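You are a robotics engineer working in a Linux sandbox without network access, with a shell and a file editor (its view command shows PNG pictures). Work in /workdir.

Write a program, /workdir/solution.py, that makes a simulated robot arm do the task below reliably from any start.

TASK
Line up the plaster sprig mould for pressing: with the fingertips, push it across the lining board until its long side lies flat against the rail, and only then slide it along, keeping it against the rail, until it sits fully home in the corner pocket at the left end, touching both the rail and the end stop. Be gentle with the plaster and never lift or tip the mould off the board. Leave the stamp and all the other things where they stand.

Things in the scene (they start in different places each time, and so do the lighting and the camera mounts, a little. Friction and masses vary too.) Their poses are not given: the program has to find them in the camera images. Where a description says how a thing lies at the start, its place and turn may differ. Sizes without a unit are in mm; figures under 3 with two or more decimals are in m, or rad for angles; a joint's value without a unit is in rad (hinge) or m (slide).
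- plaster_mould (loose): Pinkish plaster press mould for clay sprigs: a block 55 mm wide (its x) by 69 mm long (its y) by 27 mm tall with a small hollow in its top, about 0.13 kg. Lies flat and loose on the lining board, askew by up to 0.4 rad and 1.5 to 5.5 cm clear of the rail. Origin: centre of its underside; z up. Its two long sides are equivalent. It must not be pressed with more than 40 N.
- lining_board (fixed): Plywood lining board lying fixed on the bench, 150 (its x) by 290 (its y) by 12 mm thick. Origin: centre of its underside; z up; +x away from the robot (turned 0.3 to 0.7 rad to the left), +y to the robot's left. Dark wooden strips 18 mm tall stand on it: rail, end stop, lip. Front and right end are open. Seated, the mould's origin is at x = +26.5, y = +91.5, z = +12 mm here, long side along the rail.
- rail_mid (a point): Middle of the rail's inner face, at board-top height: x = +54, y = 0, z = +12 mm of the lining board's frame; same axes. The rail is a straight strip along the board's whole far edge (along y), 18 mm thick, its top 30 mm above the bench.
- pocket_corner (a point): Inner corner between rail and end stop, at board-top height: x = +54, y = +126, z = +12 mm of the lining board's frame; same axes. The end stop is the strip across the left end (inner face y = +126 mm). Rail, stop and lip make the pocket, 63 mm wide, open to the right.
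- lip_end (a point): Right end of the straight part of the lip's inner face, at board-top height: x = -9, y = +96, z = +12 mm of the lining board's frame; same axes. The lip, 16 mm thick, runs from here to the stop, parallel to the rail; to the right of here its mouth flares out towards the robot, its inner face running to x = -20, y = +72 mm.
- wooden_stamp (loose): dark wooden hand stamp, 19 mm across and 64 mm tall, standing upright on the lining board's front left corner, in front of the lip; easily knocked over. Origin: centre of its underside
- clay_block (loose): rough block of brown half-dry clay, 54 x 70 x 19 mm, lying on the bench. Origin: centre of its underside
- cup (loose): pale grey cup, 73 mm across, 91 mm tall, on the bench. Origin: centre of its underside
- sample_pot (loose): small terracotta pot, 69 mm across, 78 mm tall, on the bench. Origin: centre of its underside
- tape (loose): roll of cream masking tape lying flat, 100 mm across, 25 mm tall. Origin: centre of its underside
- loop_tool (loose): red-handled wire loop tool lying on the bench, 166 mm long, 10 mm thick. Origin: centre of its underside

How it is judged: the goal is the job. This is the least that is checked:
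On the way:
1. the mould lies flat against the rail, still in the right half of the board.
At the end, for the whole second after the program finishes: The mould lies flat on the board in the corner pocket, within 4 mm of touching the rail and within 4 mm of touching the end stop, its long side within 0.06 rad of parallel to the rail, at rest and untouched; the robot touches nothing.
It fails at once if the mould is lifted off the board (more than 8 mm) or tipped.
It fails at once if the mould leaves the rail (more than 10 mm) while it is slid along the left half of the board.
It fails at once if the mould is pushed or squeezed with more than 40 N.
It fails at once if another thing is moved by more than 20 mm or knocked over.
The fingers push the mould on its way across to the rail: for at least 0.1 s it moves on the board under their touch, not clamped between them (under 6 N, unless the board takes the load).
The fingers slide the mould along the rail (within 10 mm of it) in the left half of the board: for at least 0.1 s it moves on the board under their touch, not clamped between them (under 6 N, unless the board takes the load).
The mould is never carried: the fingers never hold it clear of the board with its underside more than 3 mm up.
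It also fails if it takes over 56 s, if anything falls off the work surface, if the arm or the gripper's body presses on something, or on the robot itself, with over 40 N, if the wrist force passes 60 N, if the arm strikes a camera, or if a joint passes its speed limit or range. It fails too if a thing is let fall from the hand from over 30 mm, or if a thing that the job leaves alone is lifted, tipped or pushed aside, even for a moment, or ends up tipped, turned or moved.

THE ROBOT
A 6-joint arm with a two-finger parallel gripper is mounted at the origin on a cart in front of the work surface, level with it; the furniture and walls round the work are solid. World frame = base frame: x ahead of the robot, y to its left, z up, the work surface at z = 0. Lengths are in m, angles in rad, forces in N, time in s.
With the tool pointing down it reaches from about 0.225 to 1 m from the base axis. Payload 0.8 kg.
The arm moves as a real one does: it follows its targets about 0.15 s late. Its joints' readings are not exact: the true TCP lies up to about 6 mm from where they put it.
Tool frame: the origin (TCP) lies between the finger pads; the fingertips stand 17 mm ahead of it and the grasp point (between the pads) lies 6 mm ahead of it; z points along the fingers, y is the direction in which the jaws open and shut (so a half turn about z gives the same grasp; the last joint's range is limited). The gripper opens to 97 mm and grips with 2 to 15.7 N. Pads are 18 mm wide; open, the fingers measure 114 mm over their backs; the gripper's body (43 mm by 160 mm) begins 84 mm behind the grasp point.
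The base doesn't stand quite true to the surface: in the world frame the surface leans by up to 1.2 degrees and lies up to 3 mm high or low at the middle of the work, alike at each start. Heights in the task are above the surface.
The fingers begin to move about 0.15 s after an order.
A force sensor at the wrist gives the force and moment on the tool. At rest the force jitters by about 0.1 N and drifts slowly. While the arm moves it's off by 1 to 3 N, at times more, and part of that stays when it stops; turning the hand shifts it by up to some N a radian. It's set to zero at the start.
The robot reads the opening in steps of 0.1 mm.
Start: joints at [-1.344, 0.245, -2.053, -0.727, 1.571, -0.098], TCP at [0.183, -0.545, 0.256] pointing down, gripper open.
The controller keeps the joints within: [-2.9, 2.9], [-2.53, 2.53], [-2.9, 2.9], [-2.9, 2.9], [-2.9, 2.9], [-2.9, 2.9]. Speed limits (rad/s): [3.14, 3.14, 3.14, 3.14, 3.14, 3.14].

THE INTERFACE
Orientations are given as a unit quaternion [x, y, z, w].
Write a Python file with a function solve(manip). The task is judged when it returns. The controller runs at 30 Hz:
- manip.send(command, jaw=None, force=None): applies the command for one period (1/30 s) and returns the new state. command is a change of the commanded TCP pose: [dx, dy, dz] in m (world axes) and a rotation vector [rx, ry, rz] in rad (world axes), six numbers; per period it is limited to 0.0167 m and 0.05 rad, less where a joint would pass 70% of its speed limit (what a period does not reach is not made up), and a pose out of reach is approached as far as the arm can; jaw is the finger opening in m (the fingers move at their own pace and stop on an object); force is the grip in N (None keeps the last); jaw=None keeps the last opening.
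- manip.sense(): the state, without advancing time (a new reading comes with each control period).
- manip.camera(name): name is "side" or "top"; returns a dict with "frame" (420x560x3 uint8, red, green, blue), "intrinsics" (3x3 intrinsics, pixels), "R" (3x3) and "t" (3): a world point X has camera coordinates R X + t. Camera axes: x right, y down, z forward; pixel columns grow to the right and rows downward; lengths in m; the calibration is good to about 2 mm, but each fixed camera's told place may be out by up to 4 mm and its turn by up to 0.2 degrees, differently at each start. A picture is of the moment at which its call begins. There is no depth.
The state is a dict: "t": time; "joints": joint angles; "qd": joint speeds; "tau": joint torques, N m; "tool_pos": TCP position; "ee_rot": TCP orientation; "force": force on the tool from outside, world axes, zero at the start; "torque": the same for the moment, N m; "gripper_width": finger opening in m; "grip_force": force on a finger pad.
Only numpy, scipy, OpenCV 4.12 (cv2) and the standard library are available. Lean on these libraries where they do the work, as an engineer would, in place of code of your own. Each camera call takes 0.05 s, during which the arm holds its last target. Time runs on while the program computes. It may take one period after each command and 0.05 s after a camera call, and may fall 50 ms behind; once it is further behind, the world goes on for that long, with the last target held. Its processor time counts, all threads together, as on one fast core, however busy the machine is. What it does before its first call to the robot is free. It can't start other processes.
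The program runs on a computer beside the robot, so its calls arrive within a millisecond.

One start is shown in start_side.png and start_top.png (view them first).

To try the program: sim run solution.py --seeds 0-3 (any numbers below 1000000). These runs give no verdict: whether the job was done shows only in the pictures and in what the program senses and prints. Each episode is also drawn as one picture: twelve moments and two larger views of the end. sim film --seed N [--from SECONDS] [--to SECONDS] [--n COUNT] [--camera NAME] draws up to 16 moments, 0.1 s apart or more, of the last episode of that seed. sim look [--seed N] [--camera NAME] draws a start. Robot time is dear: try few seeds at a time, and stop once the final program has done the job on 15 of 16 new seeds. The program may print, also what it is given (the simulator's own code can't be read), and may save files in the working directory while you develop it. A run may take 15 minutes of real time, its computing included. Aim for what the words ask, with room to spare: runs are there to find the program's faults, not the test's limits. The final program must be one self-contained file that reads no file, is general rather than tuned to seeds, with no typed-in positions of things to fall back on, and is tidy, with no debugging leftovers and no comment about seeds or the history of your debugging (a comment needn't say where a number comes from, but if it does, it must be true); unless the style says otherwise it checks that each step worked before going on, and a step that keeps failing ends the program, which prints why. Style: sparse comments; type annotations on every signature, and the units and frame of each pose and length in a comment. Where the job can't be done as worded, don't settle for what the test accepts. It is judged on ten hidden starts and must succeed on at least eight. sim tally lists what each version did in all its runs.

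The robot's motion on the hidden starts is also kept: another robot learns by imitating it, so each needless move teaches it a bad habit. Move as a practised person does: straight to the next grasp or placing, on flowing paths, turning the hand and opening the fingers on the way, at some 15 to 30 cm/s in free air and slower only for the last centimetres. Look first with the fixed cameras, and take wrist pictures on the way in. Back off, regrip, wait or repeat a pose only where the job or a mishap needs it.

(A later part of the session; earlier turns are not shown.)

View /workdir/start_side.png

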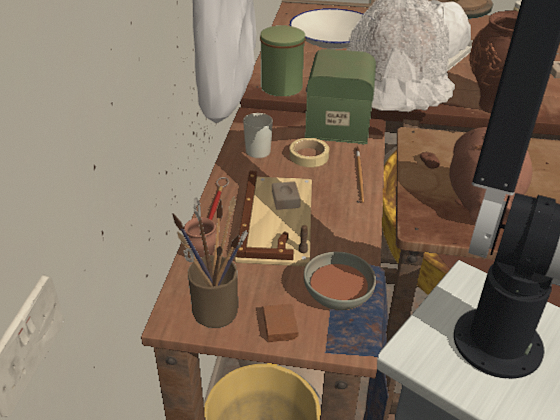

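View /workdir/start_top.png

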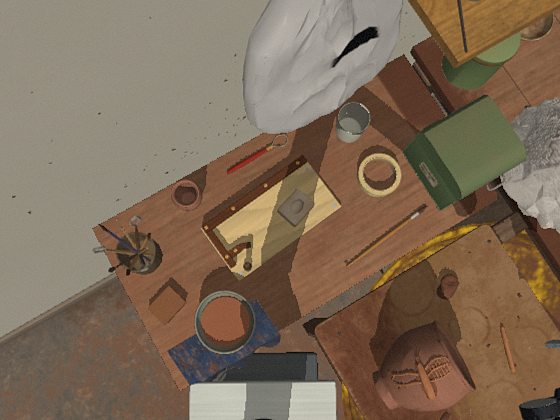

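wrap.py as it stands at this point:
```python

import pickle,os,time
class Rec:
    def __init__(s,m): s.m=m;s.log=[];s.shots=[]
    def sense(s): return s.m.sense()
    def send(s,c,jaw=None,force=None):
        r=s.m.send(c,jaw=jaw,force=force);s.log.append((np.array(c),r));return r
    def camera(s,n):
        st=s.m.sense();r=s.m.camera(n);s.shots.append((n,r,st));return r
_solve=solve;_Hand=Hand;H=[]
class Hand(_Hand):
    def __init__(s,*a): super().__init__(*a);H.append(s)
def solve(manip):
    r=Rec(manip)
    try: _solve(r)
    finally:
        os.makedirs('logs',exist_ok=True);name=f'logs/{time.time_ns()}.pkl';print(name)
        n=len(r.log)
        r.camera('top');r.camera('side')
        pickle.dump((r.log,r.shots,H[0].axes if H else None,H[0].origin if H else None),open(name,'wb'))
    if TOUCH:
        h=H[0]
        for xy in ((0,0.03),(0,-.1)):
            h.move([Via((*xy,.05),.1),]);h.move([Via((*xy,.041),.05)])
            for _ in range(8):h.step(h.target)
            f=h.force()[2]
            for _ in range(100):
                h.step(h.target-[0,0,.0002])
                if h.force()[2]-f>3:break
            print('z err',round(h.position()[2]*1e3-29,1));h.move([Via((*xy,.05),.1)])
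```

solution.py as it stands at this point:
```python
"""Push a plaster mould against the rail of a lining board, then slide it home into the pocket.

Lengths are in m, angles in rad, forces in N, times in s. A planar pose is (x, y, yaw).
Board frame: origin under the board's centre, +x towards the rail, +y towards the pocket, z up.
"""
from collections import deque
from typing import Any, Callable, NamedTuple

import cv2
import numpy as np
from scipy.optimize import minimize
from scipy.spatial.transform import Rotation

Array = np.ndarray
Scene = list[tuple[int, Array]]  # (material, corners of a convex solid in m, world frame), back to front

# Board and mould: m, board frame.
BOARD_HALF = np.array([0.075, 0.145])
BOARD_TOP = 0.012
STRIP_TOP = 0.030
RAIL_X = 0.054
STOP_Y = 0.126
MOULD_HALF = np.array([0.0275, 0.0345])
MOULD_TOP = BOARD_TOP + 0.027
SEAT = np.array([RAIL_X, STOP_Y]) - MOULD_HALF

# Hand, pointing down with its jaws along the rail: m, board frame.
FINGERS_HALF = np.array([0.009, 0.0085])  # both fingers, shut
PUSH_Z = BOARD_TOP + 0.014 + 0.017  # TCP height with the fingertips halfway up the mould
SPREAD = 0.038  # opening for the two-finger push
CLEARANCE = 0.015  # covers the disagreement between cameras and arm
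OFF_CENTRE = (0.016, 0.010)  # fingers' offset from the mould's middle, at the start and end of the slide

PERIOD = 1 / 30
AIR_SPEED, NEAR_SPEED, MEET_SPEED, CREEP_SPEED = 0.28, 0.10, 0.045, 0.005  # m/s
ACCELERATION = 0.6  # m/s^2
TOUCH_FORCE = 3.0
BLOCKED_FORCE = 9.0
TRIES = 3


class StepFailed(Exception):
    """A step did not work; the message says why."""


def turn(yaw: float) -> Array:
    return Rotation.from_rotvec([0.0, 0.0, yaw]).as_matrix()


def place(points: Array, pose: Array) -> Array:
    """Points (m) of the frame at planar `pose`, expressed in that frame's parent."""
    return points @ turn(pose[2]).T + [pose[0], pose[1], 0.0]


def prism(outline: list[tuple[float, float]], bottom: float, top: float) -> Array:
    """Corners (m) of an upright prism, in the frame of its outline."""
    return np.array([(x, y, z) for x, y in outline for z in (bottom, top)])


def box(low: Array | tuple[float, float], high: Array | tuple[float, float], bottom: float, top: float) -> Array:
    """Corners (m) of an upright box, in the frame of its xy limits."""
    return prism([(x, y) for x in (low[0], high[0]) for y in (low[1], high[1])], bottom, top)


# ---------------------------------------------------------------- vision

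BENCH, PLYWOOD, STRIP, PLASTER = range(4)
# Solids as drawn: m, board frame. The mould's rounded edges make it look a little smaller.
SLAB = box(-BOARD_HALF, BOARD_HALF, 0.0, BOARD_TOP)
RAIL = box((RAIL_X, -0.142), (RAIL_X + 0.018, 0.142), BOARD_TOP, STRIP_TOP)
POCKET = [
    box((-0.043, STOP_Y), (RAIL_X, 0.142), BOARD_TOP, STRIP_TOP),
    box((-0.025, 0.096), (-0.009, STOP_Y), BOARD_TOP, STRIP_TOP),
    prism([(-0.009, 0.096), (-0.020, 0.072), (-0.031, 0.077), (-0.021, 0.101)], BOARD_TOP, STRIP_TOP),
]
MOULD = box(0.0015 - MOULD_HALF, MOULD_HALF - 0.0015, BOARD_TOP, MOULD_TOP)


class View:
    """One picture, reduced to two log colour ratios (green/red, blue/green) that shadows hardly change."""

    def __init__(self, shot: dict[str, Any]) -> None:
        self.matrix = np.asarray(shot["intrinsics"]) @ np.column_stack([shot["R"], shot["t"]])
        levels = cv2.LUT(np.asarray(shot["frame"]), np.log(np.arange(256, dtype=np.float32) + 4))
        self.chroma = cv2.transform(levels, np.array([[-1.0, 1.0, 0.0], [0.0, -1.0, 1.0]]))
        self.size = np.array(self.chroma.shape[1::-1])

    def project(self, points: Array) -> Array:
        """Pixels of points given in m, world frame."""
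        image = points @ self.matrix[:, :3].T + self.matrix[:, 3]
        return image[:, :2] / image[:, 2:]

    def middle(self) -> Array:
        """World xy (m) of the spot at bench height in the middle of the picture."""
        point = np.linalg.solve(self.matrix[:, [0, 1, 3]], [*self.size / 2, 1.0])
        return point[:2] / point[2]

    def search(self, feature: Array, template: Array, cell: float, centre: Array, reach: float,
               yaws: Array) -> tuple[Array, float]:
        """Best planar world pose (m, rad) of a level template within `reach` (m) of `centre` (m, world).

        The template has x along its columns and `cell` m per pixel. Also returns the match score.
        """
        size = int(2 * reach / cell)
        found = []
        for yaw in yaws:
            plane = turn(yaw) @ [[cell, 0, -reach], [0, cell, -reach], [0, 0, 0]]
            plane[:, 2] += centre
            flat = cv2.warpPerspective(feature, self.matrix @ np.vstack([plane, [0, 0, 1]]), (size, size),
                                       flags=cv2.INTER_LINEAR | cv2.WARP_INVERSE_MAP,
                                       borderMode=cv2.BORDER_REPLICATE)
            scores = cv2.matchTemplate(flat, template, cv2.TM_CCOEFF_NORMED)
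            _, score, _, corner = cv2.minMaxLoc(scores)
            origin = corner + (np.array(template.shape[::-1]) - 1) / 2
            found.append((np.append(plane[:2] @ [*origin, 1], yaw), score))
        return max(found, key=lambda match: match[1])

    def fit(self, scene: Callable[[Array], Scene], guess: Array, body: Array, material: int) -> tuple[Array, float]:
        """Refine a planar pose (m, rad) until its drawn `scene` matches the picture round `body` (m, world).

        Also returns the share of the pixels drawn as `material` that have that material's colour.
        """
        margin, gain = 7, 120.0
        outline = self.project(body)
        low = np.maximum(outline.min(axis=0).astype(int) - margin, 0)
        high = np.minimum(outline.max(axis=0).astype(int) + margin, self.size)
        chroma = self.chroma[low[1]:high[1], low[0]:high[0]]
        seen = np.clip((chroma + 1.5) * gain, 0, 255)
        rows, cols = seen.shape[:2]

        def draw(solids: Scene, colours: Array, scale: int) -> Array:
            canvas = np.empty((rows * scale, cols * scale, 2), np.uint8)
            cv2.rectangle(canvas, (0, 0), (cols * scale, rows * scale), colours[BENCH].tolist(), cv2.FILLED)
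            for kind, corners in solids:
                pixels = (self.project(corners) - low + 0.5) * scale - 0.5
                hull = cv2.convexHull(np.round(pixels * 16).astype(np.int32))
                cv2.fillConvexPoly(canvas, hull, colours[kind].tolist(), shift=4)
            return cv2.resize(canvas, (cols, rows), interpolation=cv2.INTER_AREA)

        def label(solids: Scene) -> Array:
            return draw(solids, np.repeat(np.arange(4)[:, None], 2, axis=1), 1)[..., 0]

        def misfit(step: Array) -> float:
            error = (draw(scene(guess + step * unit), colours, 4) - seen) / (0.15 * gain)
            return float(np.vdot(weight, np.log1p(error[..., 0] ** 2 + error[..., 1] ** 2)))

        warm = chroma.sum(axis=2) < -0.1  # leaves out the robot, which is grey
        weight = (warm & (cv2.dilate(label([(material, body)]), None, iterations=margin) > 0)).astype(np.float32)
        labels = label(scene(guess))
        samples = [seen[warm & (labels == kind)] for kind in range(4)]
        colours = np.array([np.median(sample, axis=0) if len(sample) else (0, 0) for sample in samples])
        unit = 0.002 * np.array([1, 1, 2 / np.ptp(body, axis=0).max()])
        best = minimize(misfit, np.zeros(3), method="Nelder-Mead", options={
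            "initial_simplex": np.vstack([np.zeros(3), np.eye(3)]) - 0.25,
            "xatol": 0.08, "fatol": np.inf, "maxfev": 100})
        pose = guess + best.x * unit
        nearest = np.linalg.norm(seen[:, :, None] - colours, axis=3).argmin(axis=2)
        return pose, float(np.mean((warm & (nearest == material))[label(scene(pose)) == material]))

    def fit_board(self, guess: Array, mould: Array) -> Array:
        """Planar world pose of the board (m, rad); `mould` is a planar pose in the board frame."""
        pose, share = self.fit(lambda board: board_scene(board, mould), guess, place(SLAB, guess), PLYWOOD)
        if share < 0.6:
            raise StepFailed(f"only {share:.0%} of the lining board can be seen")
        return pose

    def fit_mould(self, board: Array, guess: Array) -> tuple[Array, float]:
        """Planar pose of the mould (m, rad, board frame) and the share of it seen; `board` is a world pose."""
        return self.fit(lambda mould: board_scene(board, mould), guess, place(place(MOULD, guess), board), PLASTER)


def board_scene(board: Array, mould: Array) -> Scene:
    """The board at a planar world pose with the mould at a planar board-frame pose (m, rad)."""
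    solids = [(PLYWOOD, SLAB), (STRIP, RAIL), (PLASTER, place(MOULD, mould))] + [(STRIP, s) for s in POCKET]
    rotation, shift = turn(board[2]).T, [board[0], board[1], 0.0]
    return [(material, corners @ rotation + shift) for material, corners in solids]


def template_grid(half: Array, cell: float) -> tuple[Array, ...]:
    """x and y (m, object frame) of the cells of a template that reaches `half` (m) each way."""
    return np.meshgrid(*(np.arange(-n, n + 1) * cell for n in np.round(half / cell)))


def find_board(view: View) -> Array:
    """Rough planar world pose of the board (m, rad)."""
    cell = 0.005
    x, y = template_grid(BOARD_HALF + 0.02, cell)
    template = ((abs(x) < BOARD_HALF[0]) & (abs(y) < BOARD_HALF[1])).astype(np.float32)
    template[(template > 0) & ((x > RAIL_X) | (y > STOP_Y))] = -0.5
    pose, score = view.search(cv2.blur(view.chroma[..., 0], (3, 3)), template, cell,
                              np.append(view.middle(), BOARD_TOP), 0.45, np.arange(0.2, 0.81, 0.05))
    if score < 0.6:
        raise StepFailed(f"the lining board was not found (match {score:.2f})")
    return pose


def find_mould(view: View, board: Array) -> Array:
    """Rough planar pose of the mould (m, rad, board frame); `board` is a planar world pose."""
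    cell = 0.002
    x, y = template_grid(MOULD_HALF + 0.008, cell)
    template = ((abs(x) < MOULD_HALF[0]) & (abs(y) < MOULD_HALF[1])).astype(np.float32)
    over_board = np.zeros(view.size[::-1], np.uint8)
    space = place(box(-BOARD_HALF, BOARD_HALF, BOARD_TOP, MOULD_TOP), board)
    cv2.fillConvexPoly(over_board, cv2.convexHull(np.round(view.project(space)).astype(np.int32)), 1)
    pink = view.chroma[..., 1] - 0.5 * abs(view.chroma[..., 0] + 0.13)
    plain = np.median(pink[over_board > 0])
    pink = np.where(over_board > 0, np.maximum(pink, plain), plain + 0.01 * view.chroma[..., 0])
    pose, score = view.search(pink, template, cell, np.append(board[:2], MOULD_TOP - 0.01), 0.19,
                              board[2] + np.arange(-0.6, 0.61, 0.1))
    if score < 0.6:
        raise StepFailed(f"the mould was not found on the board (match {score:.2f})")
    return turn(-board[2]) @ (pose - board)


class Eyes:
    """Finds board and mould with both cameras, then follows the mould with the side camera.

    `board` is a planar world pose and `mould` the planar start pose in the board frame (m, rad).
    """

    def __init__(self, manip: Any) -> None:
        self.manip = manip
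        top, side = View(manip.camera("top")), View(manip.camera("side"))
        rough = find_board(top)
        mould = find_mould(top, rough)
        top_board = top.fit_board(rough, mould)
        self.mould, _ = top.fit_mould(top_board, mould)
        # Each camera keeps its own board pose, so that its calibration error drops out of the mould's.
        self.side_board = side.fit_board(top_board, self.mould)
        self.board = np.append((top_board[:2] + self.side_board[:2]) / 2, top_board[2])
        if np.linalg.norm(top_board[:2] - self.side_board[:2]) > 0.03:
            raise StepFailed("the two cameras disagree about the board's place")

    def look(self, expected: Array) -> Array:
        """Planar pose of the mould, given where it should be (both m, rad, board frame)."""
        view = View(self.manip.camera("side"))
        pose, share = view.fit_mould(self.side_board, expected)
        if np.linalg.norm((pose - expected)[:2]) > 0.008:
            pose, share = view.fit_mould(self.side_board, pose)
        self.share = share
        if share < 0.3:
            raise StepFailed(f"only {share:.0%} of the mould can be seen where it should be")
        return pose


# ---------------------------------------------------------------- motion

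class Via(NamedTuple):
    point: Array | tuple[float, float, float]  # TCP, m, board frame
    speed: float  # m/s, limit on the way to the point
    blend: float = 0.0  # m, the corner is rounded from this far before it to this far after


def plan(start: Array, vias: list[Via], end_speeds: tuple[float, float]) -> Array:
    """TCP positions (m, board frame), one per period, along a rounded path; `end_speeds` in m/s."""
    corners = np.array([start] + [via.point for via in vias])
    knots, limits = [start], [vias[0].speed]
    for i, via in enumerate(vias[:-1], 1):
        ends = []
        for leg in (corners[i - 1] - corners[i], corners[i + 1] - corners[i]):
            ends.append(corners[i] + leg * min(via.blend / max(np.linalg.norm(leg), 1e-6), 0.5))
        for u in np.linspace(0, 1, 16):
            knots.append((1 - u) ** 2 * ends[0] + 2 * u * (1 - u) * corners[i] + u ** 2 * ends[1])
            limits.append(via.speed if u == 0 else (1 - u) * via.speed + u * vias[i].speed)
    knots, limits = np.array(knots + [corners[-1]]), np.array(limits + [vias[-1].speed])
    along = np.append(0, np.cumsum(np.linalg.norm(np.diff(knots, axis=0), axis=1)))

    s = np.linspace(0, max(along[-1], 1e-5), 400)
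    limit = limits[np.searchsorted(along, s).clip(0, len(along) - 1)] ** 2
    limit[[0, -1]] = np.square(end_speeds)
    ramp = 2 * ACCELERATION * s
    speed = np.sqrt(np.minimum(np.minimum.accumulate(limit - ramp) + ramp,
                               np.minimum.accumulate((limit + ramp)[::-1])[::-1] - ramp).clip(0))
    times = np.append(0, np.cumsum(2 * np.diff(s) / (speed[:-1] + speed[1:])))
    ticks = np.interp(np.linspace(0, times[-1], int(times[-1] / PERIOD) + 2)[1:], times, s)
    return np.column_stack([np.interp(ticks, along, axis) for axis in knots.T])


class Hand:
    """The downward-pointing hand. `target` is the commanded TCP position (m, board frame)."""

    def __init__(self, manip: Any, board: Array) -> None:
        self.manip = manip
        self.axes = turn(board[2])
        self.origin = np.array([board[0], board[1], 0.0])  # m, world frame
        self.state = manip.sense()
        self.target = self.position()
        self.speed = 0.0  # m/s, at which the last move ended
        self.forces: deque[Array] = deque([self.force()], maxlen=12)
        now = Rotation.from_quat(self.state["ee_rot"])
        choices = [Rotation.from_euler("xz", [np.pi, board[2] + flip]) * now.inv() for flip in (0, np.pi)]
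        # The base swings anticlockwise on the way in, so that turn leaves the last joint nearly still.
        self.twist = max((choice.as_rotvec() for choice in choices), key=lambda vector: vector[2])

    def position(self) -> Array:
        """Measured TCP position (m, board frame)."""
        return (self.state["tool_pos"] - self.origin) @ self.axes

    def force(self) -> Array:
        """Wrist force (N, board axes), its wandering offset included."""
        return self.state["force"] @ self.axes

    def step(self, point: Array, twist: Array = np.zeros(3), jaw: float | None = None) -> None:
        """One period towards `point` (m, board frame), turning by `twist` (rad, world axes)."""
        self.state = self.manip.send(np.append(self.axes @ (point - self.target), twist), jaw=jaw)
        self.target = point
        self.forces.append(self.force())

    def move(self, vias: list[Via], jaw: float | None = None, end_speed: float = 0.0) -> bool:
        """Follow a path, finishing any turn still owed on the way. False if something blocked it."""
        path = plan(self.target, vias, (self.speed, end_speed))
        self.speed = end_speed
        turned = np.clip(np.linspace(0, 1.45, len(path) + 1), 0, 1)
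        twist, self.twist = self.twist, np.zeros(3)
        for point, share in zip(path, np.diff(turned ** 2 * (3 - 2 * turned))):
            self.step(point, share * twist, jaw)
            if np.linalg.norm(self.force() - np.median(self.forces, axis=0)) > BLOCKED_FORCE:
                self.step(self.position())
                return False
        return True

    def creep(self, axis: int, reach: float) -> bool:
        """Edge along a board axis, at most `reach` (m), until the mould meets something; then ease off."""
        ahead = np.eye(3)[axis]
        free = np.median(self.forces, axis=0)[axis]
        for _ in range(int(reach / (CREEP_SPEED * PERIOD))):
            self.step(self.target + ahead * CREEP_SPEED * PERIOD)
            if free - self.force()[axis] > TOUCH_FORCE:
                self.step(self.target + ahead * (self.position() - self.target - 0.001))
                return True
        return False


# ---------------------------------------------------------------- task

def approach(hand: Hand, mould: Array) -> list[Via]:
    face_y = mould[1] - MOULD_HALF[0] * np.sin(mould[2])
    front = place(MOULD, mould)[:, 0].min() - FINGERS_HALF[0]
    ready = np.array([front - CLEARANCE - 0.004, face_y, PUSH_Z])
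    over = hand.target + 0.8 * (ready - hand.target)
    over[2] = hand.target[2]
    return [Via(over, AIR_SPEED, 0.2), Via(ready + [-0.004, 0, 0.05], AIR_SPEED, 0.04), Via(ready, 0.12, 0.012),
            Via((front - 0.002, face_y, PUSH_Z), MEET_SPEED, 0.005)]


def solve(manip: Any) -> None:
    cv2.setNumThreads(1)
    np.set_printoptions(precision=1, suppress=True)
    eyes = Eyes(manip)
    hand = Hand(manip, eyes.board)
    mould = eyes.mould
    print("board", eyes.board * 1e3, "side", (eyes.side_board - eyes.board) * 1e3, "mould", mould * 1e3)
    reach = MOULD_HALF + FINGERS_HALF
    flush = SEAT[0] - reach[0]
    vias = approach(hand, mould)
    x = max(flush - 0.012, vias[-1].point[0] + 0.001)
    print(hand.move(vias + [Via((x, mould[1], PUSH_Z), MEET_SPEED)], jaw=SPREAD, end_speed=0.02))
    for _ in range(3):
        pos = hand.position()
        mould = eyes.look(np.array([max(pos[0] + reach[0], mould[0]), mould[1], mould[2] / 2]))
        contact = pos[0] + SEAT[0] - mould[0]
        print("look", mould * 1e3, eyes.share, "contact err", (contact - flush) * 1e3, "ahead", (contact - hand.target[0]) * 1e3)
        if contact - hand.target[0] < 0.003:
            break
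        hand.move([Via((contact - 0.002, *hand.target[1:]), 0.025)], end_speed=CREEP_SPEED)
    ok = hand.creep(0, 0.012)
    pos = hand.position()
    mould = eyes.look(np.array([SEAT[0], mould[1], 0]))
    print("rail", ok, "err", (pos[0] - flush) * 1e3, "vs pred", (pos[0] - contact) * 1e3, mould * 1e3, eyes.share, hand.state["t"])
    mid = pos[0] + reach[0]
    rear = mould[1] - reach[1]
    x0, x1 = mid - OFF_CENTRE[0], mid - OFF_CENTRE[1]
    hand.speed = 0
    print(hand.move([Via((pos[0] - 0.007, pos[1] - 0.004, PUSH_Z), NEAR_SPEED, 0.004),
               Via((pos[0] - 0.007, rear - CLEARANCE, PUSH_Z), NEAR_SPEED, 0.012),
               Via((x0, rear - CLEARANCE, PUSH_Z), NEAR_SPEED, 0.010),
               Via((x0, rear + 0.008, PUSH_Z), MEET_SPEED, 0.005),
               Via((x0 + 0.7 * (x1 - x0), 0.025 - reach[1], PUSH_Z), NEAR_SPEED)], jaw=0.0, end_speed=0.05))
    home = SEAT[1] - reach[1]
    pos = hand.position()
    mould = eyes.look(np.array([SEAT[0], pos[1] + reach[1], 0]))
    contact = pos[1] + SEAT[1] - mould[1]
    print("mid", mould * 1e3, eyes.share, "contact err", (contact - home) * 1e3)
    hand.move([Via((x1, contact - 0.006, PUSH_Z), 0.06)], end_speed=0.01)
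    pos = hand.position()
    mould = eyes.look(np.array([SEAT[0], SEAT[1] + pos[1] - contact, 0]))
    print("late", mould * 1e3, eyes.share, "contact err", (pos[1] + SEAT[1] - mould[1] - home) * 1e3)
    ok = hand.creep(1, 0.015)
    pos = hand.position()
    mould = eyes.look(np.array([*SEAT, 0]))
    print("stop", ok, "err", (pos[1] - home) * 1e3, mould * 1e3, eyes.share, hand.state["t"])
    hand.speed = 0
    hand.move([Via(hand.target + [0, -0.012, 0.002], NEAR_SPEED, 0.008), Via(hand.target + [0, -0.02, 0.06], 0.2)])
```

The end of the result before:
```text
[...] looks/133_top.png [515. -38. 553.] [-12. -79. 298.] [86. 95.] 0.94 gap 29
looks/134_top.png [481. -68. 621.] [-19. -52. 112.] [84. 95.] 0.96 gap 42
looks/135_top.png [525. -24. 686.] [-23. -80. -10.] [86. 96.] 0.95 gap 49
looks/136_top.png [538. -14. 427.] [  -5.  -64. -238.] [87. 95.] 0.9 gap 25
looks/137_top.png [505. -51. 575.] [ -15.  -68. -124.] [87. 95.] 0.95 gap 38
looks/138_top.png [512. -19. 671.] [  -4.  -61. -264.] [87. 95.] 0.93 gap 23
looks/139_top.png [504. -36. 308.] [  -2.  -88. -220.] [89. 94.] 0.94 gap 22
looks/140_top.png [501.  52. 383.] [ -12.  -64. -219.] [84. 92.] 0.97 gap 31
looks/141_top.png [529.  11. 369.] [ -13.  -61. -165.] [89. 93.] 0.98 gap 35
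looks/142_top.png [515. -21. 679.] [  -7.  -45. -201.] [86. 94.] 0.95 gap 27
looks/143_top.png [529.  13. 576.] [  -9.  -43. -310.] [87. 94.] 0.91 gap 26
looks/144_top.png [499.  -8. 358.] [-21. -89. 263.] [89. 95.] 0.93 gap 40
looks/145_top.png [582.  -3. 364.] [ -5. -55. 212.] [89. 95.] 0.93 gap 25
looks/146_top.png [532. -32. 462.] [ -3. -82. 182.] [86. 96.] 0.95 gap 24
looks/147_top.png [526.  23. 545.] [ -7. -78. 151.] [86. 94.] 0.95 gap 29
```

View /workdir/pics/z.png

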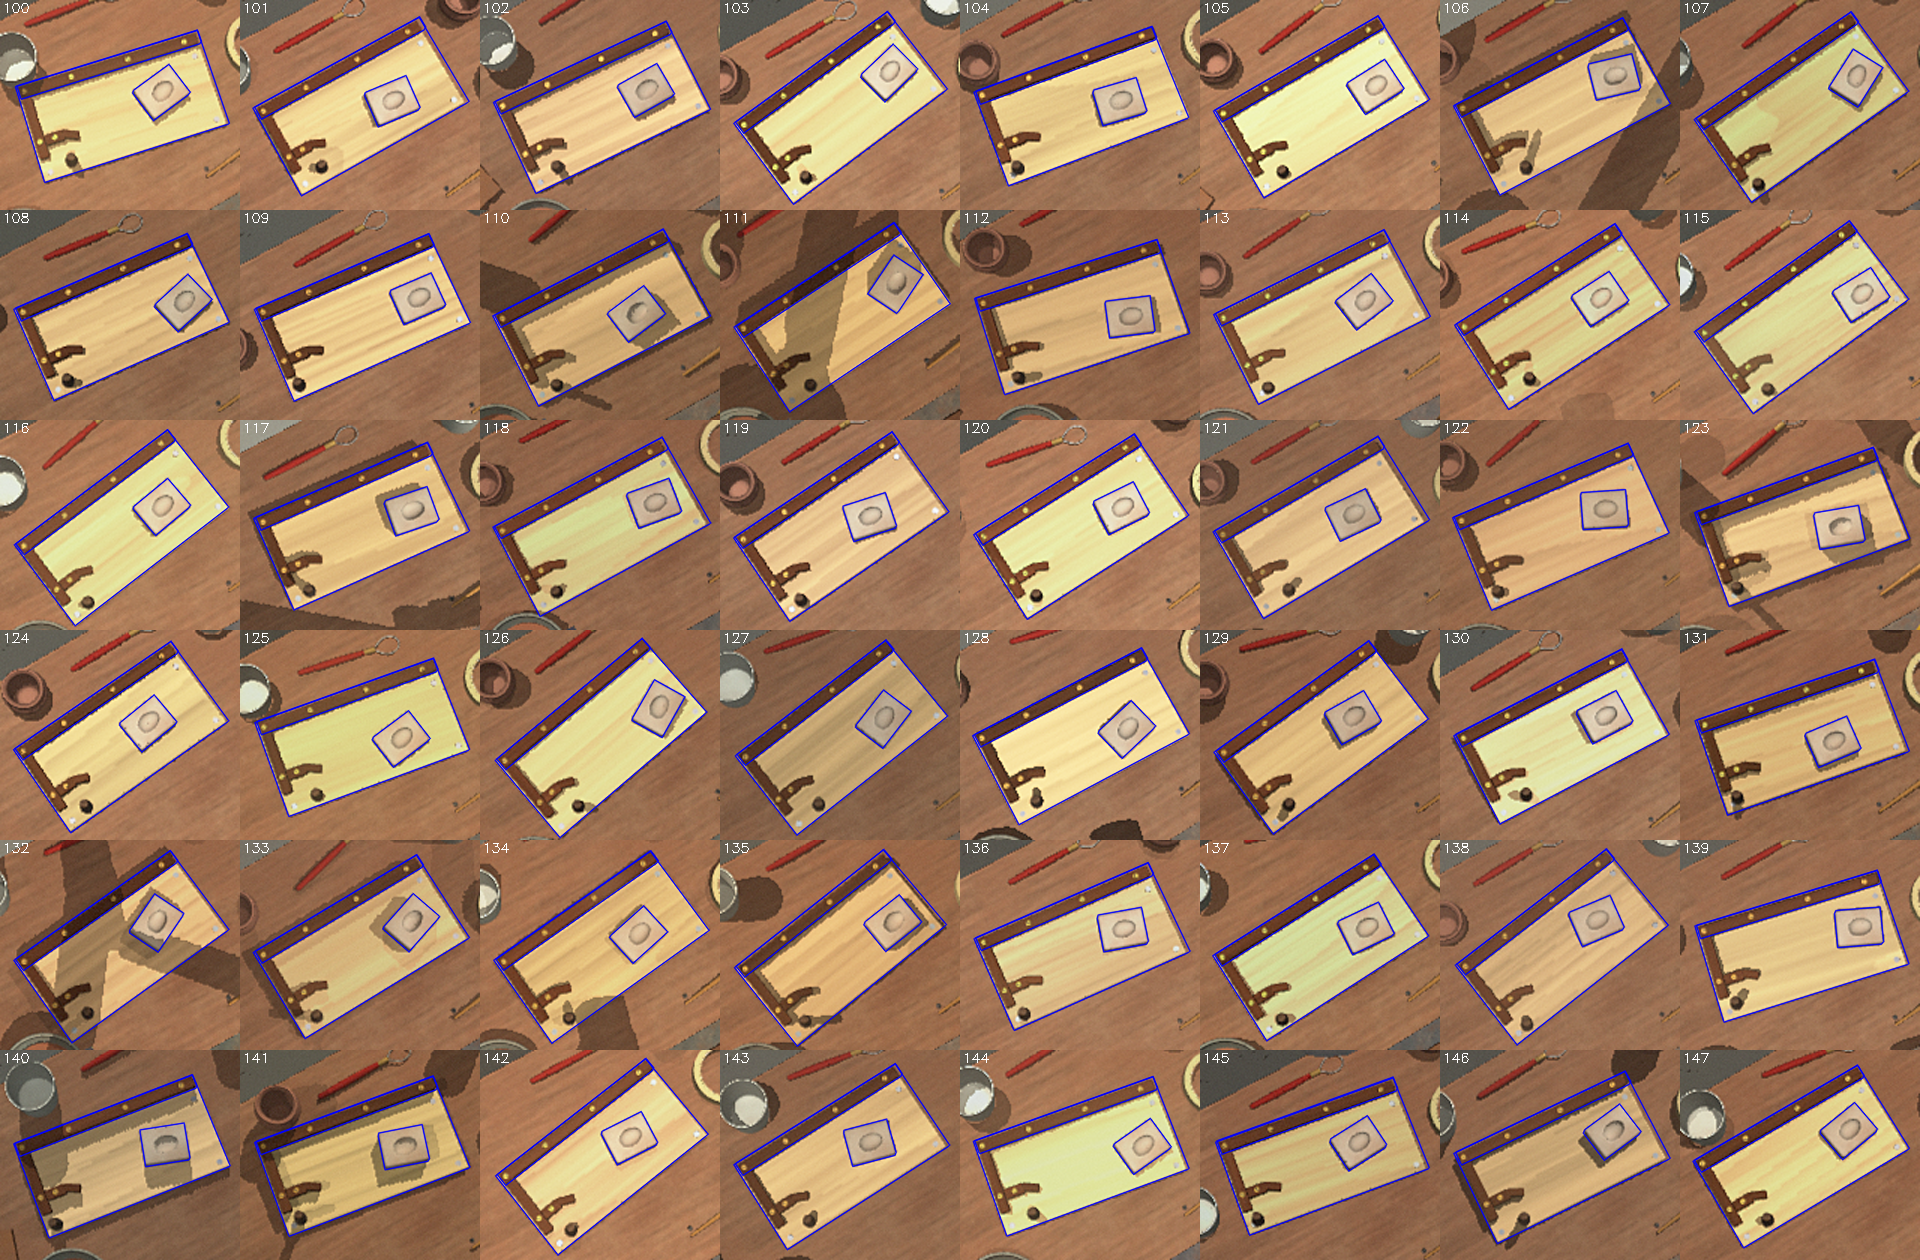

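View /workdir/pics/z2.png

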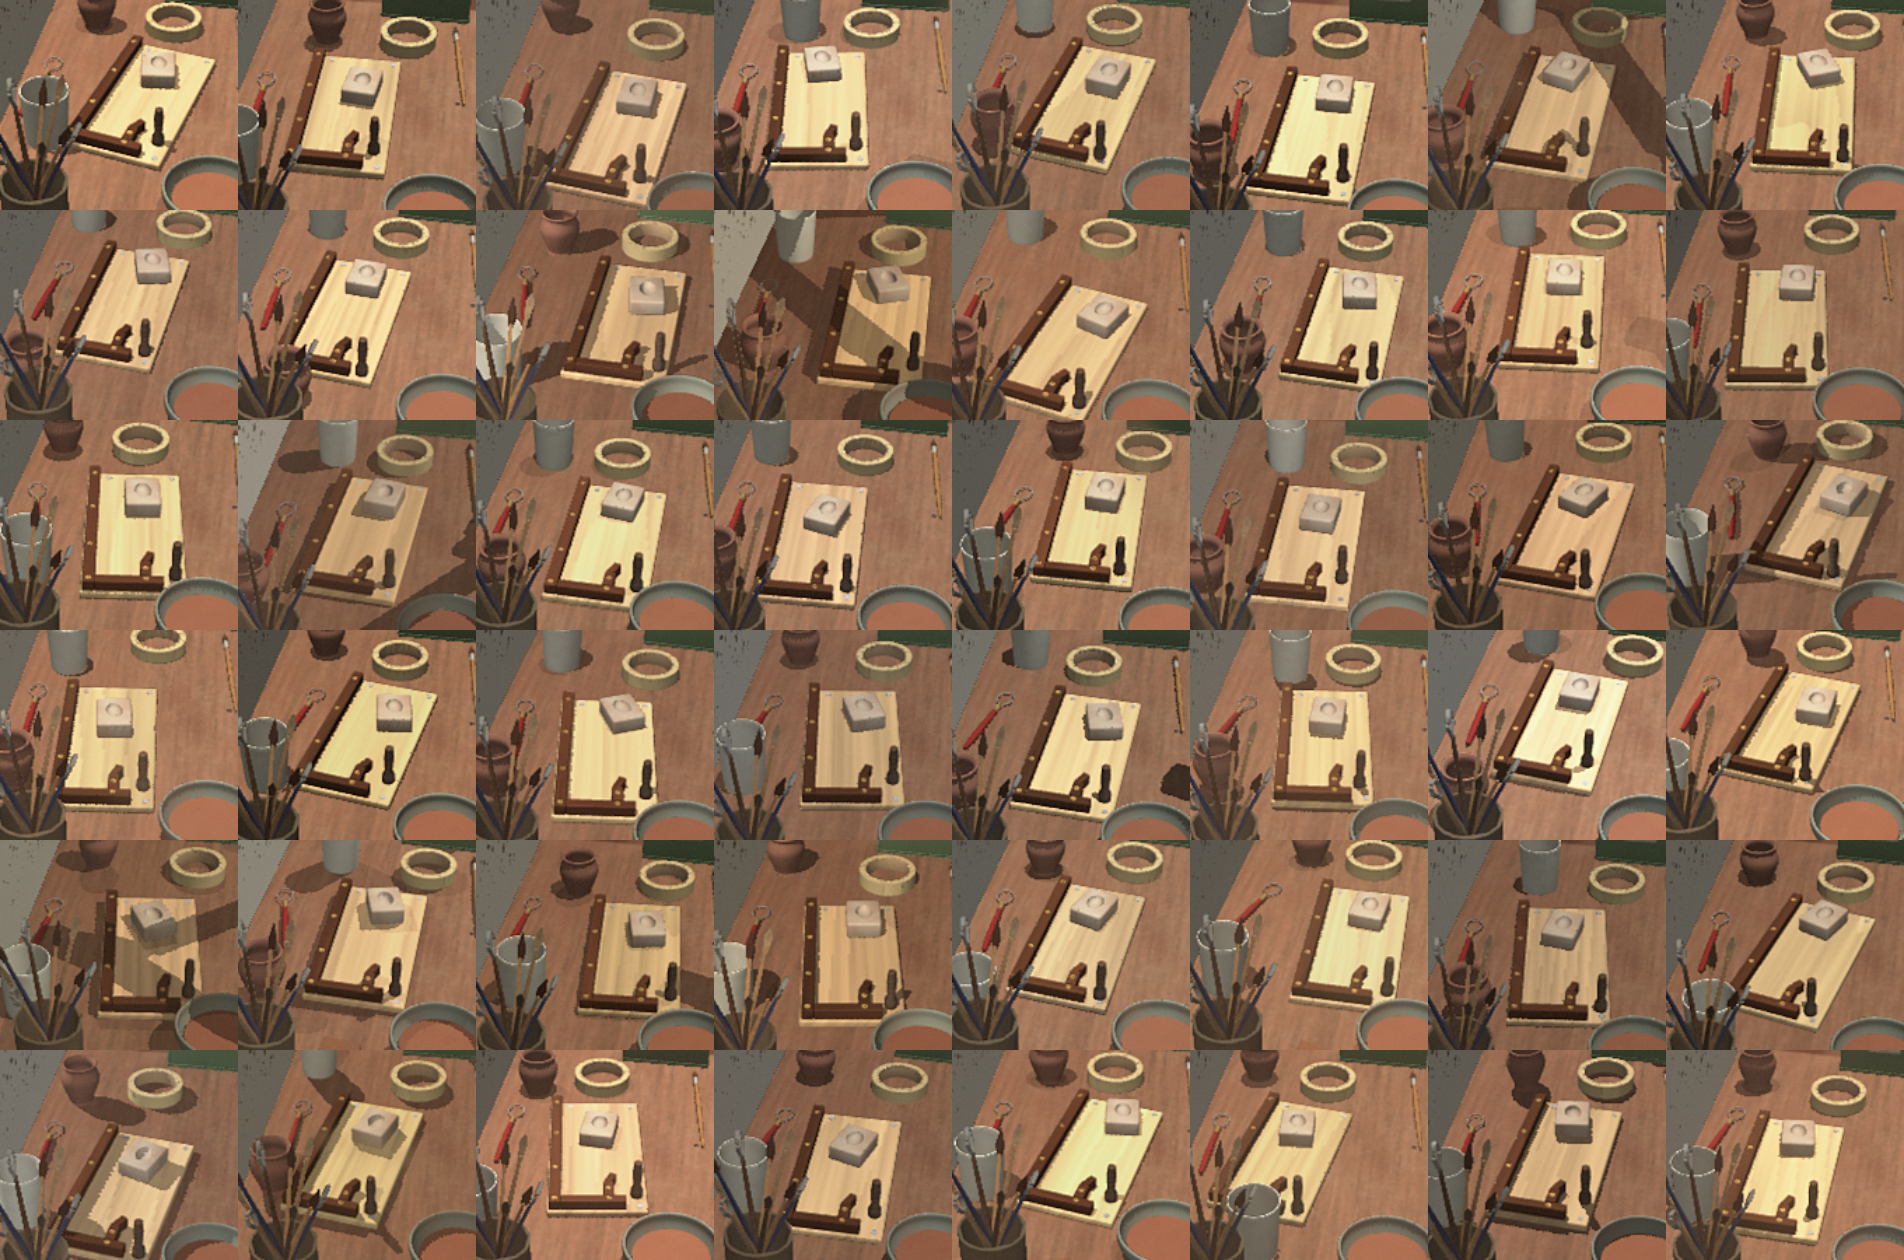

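```bash
cd /workdir; python3 - <<'E'
s=open('solution.py').read()
head=s[:s.index("# Hand, pointing down")]
mid=s[s.index("class StepFailed"):s.index("class Eyes:")]
planner=s[s.index("# ---------------------------------------------------------------- motion"):s.index("class Hand:")]
consts='''# Hand, pointing down with its jaws along the rail: m, board frame.
FINGERS_HALF = np.array([0.009, 0.0085])  # both fingers, shut
HOME = SEAT - MOULD_HALF - FINGERS_HALF  # TCP x when the mould meets the rail, TCP y when it meets the stop
PUSH_Z = BOARD_TOP + 0.034  # TCP; the fingertips reach about halfway down the mould's side
CLEAR_Z = PUSH_Z + 0.05  # TCP; the fingertips pass over the mould
SPREAD = 0.034  # opening for the two-finger push
DOUBT = 0.014  # how far cameras and arm may disagree about a place
CLEARANCE = DOUBT + 0.005

PERIOD = 1 / 30
AIR_SPEED, NEAR_SPEED, MEET_SPEED, CREEP_SPEED = 0.28, 0.11, 0.05, 0.01  # m/s
ACCELERATION = 0.6  # m/s^2
TOUCH_FORCE, BLOCKED_FORCE = 2.5, 8.0
MAX_GAP, MAX_SKEW = 0.0035, 0.06  # m, rad: what still counts as flush in a picture
TRIES = 3


'''
mid=mid.replace('''    """One picture, reduced to two log colour ratios (green/red, blue/green) that shadows hardly change."""

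    def __init__(self, shot: dict[str, Any]) -> None:
''','''    """One picture, reduced to two log colour ratios (green/red, blue/green) that shadows hardly change.

    Once the `plaster`'s ratios are known, anything clearly bluer, such as the grey robot, is ignored.
    """

    def __init__(self, shot: dict[str, Any], plaster: Array | None = None) -> None:
''')
mid=mid.replace('''        self.size = np.array(self.chroma.shape[1::-1])
''','''        self.size = np.array(self.chroma.shape[1::-1])
        self.plaster = plaster
        self.usable = self.chroma[..., 0] + self.chroma[..., 1] < (np.inf if plaster is None else plaster.sum() + 0.11)
''')
mid=mid.replace('''    def search(self''','''    def covered(self, corners: Array) -> Array:
        """Mask of the pixels covered by a convex solid (corners in m, world frame)."""
        hull = cv2.convexHull(np.round(self.project(corners)).astype(np.int32))
        return cv2.fillConvexPoly(np.zeros(self.size[::-1], np.uint8), hull, 1) > 0

    def search(self''')
a=mid.index("        margin, gain = 7, 120.0");b=mid.index("    def fit_board")
mid=mid[:a]+'''        margin = 7
        outline = self.project(body)
        low = np.maximum(outline.min(axis=0).astype(int) - margin, 0)
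        high = np.minimum(outline.max(axis=0).astype(int) + margin, self.size)
        window = np.s_[low[1]:high[1], low[0]:high[0]]
        seen, usable = to_levels(self.chroma[window]), self.usable[window]
        rows, cols = usable.shape

        def draw(solids: Scene, palette: Array, scale: int) -> Array:
            canvas = np.empty((rows * scale, cols * scale, 2), np.uint8)
            cv2.rectangle(canvas, (0, 0), (cols * scale, rows * scale), palette[BENCH].tolist(), cv2.FILLED)
            for kind, corners in solids:
                pixels = (self.project(corners) - low + 0.5) * scale - 0.5
                hull = cv2.convexHull(np.round(pixels * 16).astype(np.int32))
                cv2.fillConvexPoly(canvas, hull, palette[kind].tolist(), shift=4)
            return cv2.resize(canvas, (cols, rows), interpolation=cv2.INTER_AREA)

        def label(pose: Array) -> Array:
            return draw(scene(pose), np.repeat(np.arange(4)[:, None], 2, axis=1), 1)[..., 0]

        def misfit(step: Array) -> float:
            error = (draw(scene(guess + step * unit), colours, 4) - seen) / 18
            return float(np.log1p(error[..., 0] ** 2 + error[..., 1] ** 2)[counted].sum())

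        counted = usable & (cv2.dilate(self.covered(body)[window].astype(np.uint8), None, iterations=margin) > 0)
        labels = label(guess)
        samples = [seen[usable & (labels == kind)] for kind in range(4)]
        colours = np.array([np.median(sample, axis=0) if len(sample) else (0, 0) for sample in samples], float)
        if self.plaster is not None:
            colours[PLASTER] = to_levels(self.plaster)
        unit = 0.002 * np.array([1, 1, 2 / np.ptp(body, axis=0).max()])
        best = minimize(misfit, np.zeros(3), method="Nelder-Mead", options={
            "initial_simplex": np.vstack([np.zeros(3), np.eye(3)]) - 0.25,
            "xatol": 0.08, "fatol": np.inf, "maxfev": 100})
        pose = guess + best.x * unit
        nearest = np.linalg.norm(seen[:, :, None] - colours, axis=3).argmin(axis=2)
        return pose, float(np.mean((usable & (nearest == material))[label(pose) == material]))

'''+mid[b:]
mid=mid.replace('''class View:''','''def to_levels(chroma: Array) -> Array:
    """Log colour ratios on the 0..255 scale in which scenes are drawn."""
    return np.clip((chroma + 1.5) * 120, 0, 255)


class View:''')
a=mid.index("def find_mould")
mid=mid[:a]+'''def find_mould(view: View, board: Array) -> Array | None:
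    """Rough planar pose of the mould (m, rad, board frame), if seen; `board` is a planar world pose."""
    cell = 0.002
    x, y = template_grid(MOULD_HALF + 0.008, cell)
    template = ((abs(x) < MOULD_HALF[0]) & (abs(y) < MOULD_HALF[1])).astype(np.float32)
    over_board = view.usable & view.covered(place(box(-BOARD_HALF, BOARD_HALF, BOARD_TOP, MOULD_TOP), board))
    pink = view.chroma[..., 1] - 0.5 * abs(view.chroma[..., 0] + 0.13)
    plain = np.median(pink[over_board])
    # A trace of texture is kept off the board: normalised matching is undefined on a flat patch.
    pink = np.where(over_board, np.maximum(pink, plain), plain + 0.01 * view.chroma[..., 0])
    pose, score = view.search(pink, template, cell, np.append(board[:2], MOULD_TOP - 0.01), 0.19,
                              board[2] + np.arange(-0.6, 0.61, 0.1))
    return turn(-board[2]) @ (pose - board) if score > 0.6 else None


'''
eyes='''class Eyes:
    """Finds board and mould with both cameras, then checks on the mould with the side camera.

    `board` is a planar world pose and `start` the mould's first planar pose in the board frame (m, rad).
    """

    def __init__(self, manip: Any) -> None:
        self.manip = manip
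        top, side = View(manip.camera("top")), View(manip.camera("side"))
        rough = find_board(top)
        mould = find_mould(top, rough)
        if mould is None:
            raise StepFailed("the mould was not found on the board")
        top_board = top.fit_board(rough, mould)
        self.start, _ = top.fit_mould(top_board, mould)
        # Each camera keeps its own board pose, so that its calibration error drops out of the mould's.
        self.side_board = side.fit_board(top_board, self.start)
        if np.linalg.norm(top_board[:2] - self.side_board[:2]) > 2 * DOUBT:
            raise StepFailed("the two cameras disagree about the board's place")
        self.board = np.append((top_board[:2] + self.side_board[:2]) / 2, top_board[2])
        self.plaster = np.median(side.chroma[side.covered(place(place(MOULD, self.start), self.side_board))], axis=0)

    def look(self, expected: Array) -> Array | None:
        """Planar pose of the mould, given where it should be (both m, rad, board frame); None if hidden."""
        view = View(self.manip.camera("side"), self.plaster)
        pose, share = view.fit_mould(self.side_board, expected)
        if share < 0.5 and (rough := find_mould(view, self.side_board)) is not None:
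            pose, share = view.fit_mould(self.side_board, rough)
        return pose if share >= 0.5 else None


'''
rest='''class Hand:
    """The downward-pointing hand. `target` is the commanded TCP position (m, board frame)."""

    def __init__(self, manip: Any, board: Array) -> None:
        self.manip = manip
        self.axes = turn(board[2])
        self.origin = np.array([board[0], board[1], 0.0])  # m, world frame
        self.state = manip.sense()
        self.target = self.position()
        self.forces: deque[Array] = deque([self.force()], maxlen=20)
        # The turn still to make (rad, world axes). Of the two that set the jaws along the rail, the
        # anticlockwise one goes with the swing of the base and leaves the last joint nearly still.
        now = Rotation.from_quat(self.state["ee_rot"])
        turns = [(Rotation.from_euler("xz", [np.pi, board[2] + flip]) * now.inv()).as_rotvec() for flip in (0, np.pi)]
        self.twist = max(turns, key=lambda vector: vector[2])

    def position(self) -> Array:
        """Measured TCP position (m, board frame)."""
        return (self.state["tool_pos"] - self.origin) @ self.axes

    def force(self) -> Array:
        """Wrist force (N, board axes), its wandering offset included."""
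        return self.state["force"] @ self.axes

    def recalibrate(self, axis: int, true_place: float) -> None:
        """Shift the board frame so that the TCP reads `true_place` (m) on one of its axes."""
        error = np.eye(3)[axis] * (self.position()[axis] - true_place)
        self.origin = self.origin + self.axes @ error
        self.target = self.target - error

    def step(self, point: Array, turn_share: float = 0.0, jaw: float | None = None) -> None:
        """One period towards `point` (m, board frame), making a share of the remaining turn."""
        shift = point - self.target
        shift *= min(1.0, 0.016 / max(np.linalg.norm(shift), 1e-9))
        twist = turn_share * self.twist
        self.state = self.manip.send(np.append(self.axes @ shift, twist), jaw=jaw)
        self.target, self.twist = self.target + shift, self.twist - twist
        self.forces.append(self.force())

    def move(self, vias: list[Via], jaw: float | None = None, end_speed: float = 0.0) -> bool:
        """Follow a path from rest, turning and setting the `jaw` (m) on the way. False if it was blocked."""
        path = plan(self.target, vias, end_speed)
        phase = np.linspace(0, 1.8, len(path) + 1).clip(0, 1)
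        to_turn = 1 - phase ** 2 * (3 - 2 * phase)
        for point, share in zip(path, -np.diff(to_turn) / to_turn[:-1].clip(1e-9)):
            ahead = (point - self.target) / max(np.linalg.norm(point - self.target), 1e-9)
            self.step(point, share, jaw)
            if (np.median(self.forces, axis=0) - self.force()) @ ahead > BLOCKED_FORCE:
                self.step(self.position())
                return False
        return True

    def creep(self, axis: int) -> bool:
        """Edge along a board axis until the mould is felt to stop, then ease off. False if it never does."""
        ahead, stride = np.eye(3)[axis], CREEP_SPEED * PERIOD
        free = np.median(self.forces, axis=0)[axis]
        while self.target[axis] < HOME[axis] + CLEARANCE:
            before = self.position()[axis]
            self.step(self.target + ahead * stride)
            stalled = self.position()[axis] - before < stride / 2
            if free - self.force()[axis] > (TOUCH_FORCE if stalled else BLOCKED_FORCE):
                self.step(self.target + ahead * (self.position() - self.target))
                return True
        return False


# ---------------------------------------------------------------- task

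def drop_in(hand: Hand, x: float, y: float) -> list[Via]:
    """An arc that keeps the hand's height for most of the way, then lands at x, y (m, board frame)."""
    spot = np.array([x, y, PUSH_Z])
    over = hand.target + 0.8 * (spot - hand.target)
    over[2] = max(hand.target[2], CLEAR_Z)
    return [Via(over, AIR_SPEED, 0.2), Via((x, y, CLEAR_Z), AIR_SPEED, 0.04), Via(spot, NEAR_SPEED, 0.012)]


def round_corner(hand: Hand, x: float, y: float) -> list[Via]:
    """From the mould's near side round its corner to x, y (m, board frame), a little raised on the way."""
    side_x, side_y = hand.target[0] - 0.008, hand.target[1] - 0.004
    return [Via((side_x, side_y, PUSH_Z), NEAR_SPEED, 0.004), Via((side_x, y, PUSH_Z + 0.006), NEAR_SPEED, 0.012),
            Via((x, y, PUSH_Z + 0.004), NEAR_SPEED, 0.010)]


def withdraw(hand: Hand, axis: int) -> None:
    """Back away from the mould along a board axis and rise clear of it."""
    back = hand.target - 0.012 * np.eye(3)[axis]
    hand.move([Via(back + [0, 0, 0.002], NEAR_SPEED, 0.008), Via((back[0], back[1], max(back[2], CLEAR_Z)), AIR_SPEED)])


def push_across(hand: Hand, mould: Array) -> bool:
    """Push the mould (planar pose, m, rad, board frame) to the rail. True if it was felt to stop.

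    Two spread fingertips square it up; they follow the middle of its near side as it turns.
    """
    meet_x = min(place(MOULD, mould)[:, 0].min() - FINGERS_HALF[0], HOME[0] - DOUBT - 0.002)
    meet_y = mould[1] - MOULD_HALF[0] * np.sin(mould[2])
    slow_x = HOME[0] - DOUBT
    slow_y = np.interp(slow_x, [meet_x, HOME[0]], [meet_y, mould[1]])
    vias = drop_in(hand, meet_x - CLEARANCE - 0.003, meet_y)
    vias += [Via((meet_x, meet_y, PUSH_Z), MEET_SPEED, 0.005), Via((slow_x, slow_y, PUSH_Z), MEET_SPEED)]
    return hand.move(vias, SPREAD, CREEP_SPEED) and hand.creep(0)


def slide_along(hand: Hand, mould: Array, route: Callable[[Hand, float, float], list[Via]]) -> bool:
    """Slide the mould (planar pose, m, rad, board frame) to the stop. True if it was felt to stop.

    The shut fingers push its end on the robot's side of the middle, which turns its nose into the rail,
    and drift towards the rail as they go, which keeps its tail there by friction.
    """
    start_x, end_x = SEAT[0] - 0.016, SEAT[0] - 0.010
    meet_y = min(mould[1] - MOULD_HALF[1] - FINGERS_HALF[1], HOME[1] - DOUBT - 0.002)
    slow_y = HOME[1] - DOUBT
    vias = route(hand, start_x, meet_y - CLEARANCE)
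    vias += [Via((start_x, meet_y, PUSH_Z), MEET_SPEED, 0.005), Via((end_x, slow_y, PUSH_Z), NEAR_SPEED)]
    return hand.move(vias, 0.0, CREEP_SPEED) and hand.creep(1)


def flush(mould: Array, axis: int) -> bool:
    """Whether the mould (planar pose, m, rad, board frame) lies square against the rail (0) or stop (1)."""
    return SEAT[axis] - mould[axis] < MAX_GAP and abs(mould[2]) < MAX_SKEW


def inspect(hand: Hand, eyes: Eyes, axis: int, felt: bool, expected: Array) -> Array:
    """Planar pose of the mould after a push (m, rad, board frame). If it is hidden, touch has to decide."""
    mould = eyes.look(expected)
    if mould is not None:
        return mould
    if felt and abs(hand.position()[axis] - HOME[axis]) < DOUBT:
        return expected
    withdraw(hand, axis)
    mould = eyes.look(expected)
    if mould is None:
        raise StepFailed("the mould was neither felt to arrive nor seen")
    return mould


def describe(felt: bool, mould: Array) -> str:
    """Words for the outcome of a push; `mould` is a planar pose (m, rad, board frame)."""
    gaps = 1000 * (SEAT - mould[:2])
    return (f"{'contact' if felt else 'no proper contact'} felt, {gaps[0]:.1f} mm from the rail, "
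            f"{gaps[1]:.1f} mm from the stop, {mould[2]:.2f} rad askew")


def line_up(hand: Hand, eyes: Eyes) -> Array:
    """Lay the mould flat against the rail; returns its planar pose there (m, rad, board frame)."""
    mould = eyes.start
    for _ in range(TRIES):
        felt = push_across(hand, mould)
        mould = inspect(hand, eyes, 0, felt, np.array([SEAT[0], mould[1], 0.0]))
        if felt and flush(mould, 0) and hand.target[2] < CLEAR_Z - 0.01:
            hand.recalibrate(0, HOME[0])
            return mould
        withdraw(hand, 0)
    raise StepFailed(f"the mould would not lie flat against the rail: {describe(felt, mould)}")


def seat(hand: Hand, eyes: Eyes, mould: Array) -> Array:
    """Take the mould from its planar pose on the rail into the pocket; returns its pose (m, rad, board frame)."""
    for attempt in range(TRIES):
        felt = slide_along(hand, mould, drop_in if attempt else round_corner)
        mould = inspect(hand, eyes, 1, felt, np.append(SEAT, 0.0))
        withdraw(hand, 1)
        if felt and flush(mould, 0) and flush(mould, 1):
            return mould
    raise StepFailed(f"the mould would not go home: {describe(felt, mould)}")


def solve(manip: Any) -> None:
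    cv2.setNumThreads(1)
    try:
        eyes = Eyes(manip)
        hand = Hand(manip, eyes.board)
        mould = seat(hand, eyes, line_up(hand, eyes))
        print(f"Mould seated: {describe(True, mould)}.")
    except StepFailed as failure:
        print(f"Stopped: {failure}.")
'''
planner=planner.replace("end_speeds: tuple[float, float]","end_speed: float").replace("along a rounded path; `end_speeds` in m/s.","along a rounded path from rest to `end_speed` (m/s).").replace("np.square(end_speeds)","0.0, end_speed ** 2")
open('solution.py','w').write(head+consts+mid+eyes+planner+rest)
E
python3 - <<'E'
s=open('/workdir/solution.py').read()
a=s.index("def inspect(");b=s.index("def describe")
s=s[:a]+'''def inspect(hand: Hand, eyes: Eyes, axis: int, felt: bool, expected: Array) -> Array:
    """Planar pose of the mould after a push (m, rad, board frame). If it is hidden, touch has to decide.

    After a push that did not end in a proper contact, the hand gets out of the way first.
    """
    if not felt:
        withdraw(hand, axis)
    mould = eyes.look(expected)
    if mould is None and not felt:
        raise StepFailed("the mould was neither felt to arrive nor seen")
    return expected if mould is None else mould


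'''+s[b:]
s=s.replace(" and hand.target[2] < CLEAR_Z - 0.01","")
s=s.replace('''    """Back away from the mould along a board axis and rise clear of it."""
    back = hand.target - 0.012 * np.eye(3)[axis]
    hand.move([Via(back + [0, 0, 0.002], NEAR_SPEED, 0.008), Via((back[0], back[1], max(back[2], CLEAR_Z)), AIR_SPEED)])
''','''    """Back away from the mould along a board axis and rise clear of it, unless clear already."""
    if hand.target[2] < CLEAR_Z - 0.005:
        back = hand.target - 0.012 * np.eye(3)[axis]
        hand.move([Via(back + [0, 0, 0.002], NEAR_SPEED, 0.008), Via((back[0], back[1], CLEAR_Z), AIR_SPEED)])
''')
open('/workdir/solution.py','w').write(s)
E
cat > wrap.py <<'E'

import pickle,os,time
class Rec:
    def __init__(s,m): s.m=m;s.log=[];s.shots=[]
    def sense(s): return s.m.sense()
    def send(s,c,jaw=None,force=None):
        r=s.m.send(c,jaw=jaw,force=force);s.log.append((np.array(c),r));return r
    def camera(s,n):
        st=s.m.sense();r=s.m.camera(n);s.shots.append((n,r,st));return r
_solve=solve;_Hand=Hand;H=[];_fm=View.fit_mould
np.set_printoptions(precision=1,suppress=True)
def fm(s,b,g):
    r=_fm(s,b,g);print('  mould',r[0]*1e3,round(r[1],2),'board',b*1e3);return r
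View.fit_mould=fm
class Hand(_Hand):
    def __init__(s,*a): super().__init__(*a);H.append(s);s.o0=s.origin.copy()
    def creep(s,ax):
        r=super().creep(ax);print('  creep',ax,r,'err %.1f t %.1f'%((s.position()[ax]-HOME[ax])*1e3,s.state['t']));return r
    def move(s,*a):
        r=super().move(*a)
        if not r:print('  BLOCKED',s.position()*1e3)
        return r
def solve(manip):
    r=Rec(manip)
    try: _solve(r)
    finally:
        os.makedirs('logs',exist_ok=True);name=f'logs/{time.time_ns()}.pkl';print(name)
        pickle.dump((r.log,r.shots,H[0].axes if H else None,H[0].o0 if H else None),open(name,'wb'))
E
mkdir -p old; mv logs/* old/
python3 - <<'E'
import pickle,glob,numpy as np,time
from solution import *
np.set_printoptions(precision=1,suppress=True)
for f in sorted(glob.glob('old/*')):
    log,shots,A,o=pickle.load(open(f,'rb'))
    class M:
        q=[shots[0][1],shots[1][1]]
        def camera(s,n):return s.q.pop(0)
    m=M();e=Eyes(m);print(e.start*1e3,e.plaster*100)
    for k in range(2,8):
        for ex in (np.append(SEAT,0),np.array([SEAT[0],e.start[1],0])):
            m.q.append(shots[k][1]);t=time.process_time();r=e.look(ex);print(k,None if r is None else r*1e3,round(time.process_time()-t,3),end=' | ')
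        print()
E
```

```text
[ -5.8 -44.7 171.2] [-12.2 -14.9]
2 [  9.4 -41.9 480.3] 0.041 | 2 [  8.3 -47.  -16.2] 0.016 | 
3 [ 22.8 -44.7 -19.4] 0.044 | 3 [ 22.5 -43.7 -10.7] 0.011 | 
4 [ 27.3 -40.  416.5] 0.04 | 4 [ 25.4 -44.5  -7.4] 0.01 | 
5 [25.3 19.7 -8.8] 0.05 | 5 [  30.8   18.7 -716.3] 0.023 | 
6 [25.  80.  -7.5] 0.015 | 6 [25.  80.1 -9.5] 0.041 | 
7 [24.7 94.1 -3.1] 0.011 | 7 [25.  94.1  2.3] 0.04 | 
[-20.3 -71.7 -76.3] [-15.1 -18.8]
2 None 0.02 | 2 [ 10.5 -72.5  -1.1] 0.015 | 
3 None 0.019 | 3 [ 22.3 -71.9  42.1] 0.012 | 
4 None 0.018 | 4 [ 27.2 -71.6  59.8] 0.012 | 
5 [27.4 16.6 60.2] 0.04 | 5 [27.4 16.6 60.2] 0.041 | 
6 [27.  81.4 49.8] 0.015 | 6 [ 27.6  81.8 -12.3] 0.041 | 
7 [ 27.9  92.8 -14.7] 0.014 | 7 [ 27.5  93.1 -39.1] 0.036 | 
[ -12.6  -54.8 -354.1] [-12.4 -15.2]
2 [  6.5 -51.  723.2] 0.039 | 2 [ 15.4 -53.8   0. ] 0.016 | 
3 [ 21.2 -54.6   0.8] 0.043 | 3 [ 21.4 -53.1   1.4] 0.011 | 
4 [ 25.4 -54.5  -6.2] 0.041 | 4 [ 25.5 -53.5 -12.1] 0.01 | 
5 [ 25.6  18.8 -19. ] 0.038 | 5 [24.9 18.5  3.4] 0.02 | 
6 [25.3 80.2 -0.8] 0.013 | 6 [25.2 80.2 -5.8] 0.042 | 
7 [25.4 92.9 -6.7] 0.01 | 7 [25.3 93.  -6. ] 0.04 | 
numpy/_core/fromnumeric.py:3860: RuntimeWarning: Mean of empty slice.
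  return _methods._mean(a, axis=axis, dtype=dtype,
numpy/_core/_methods.py:144: RuntimeWarning: invalid value encountered in scalar divide
  ret = ret.dtype.type(ret / rcount)
```

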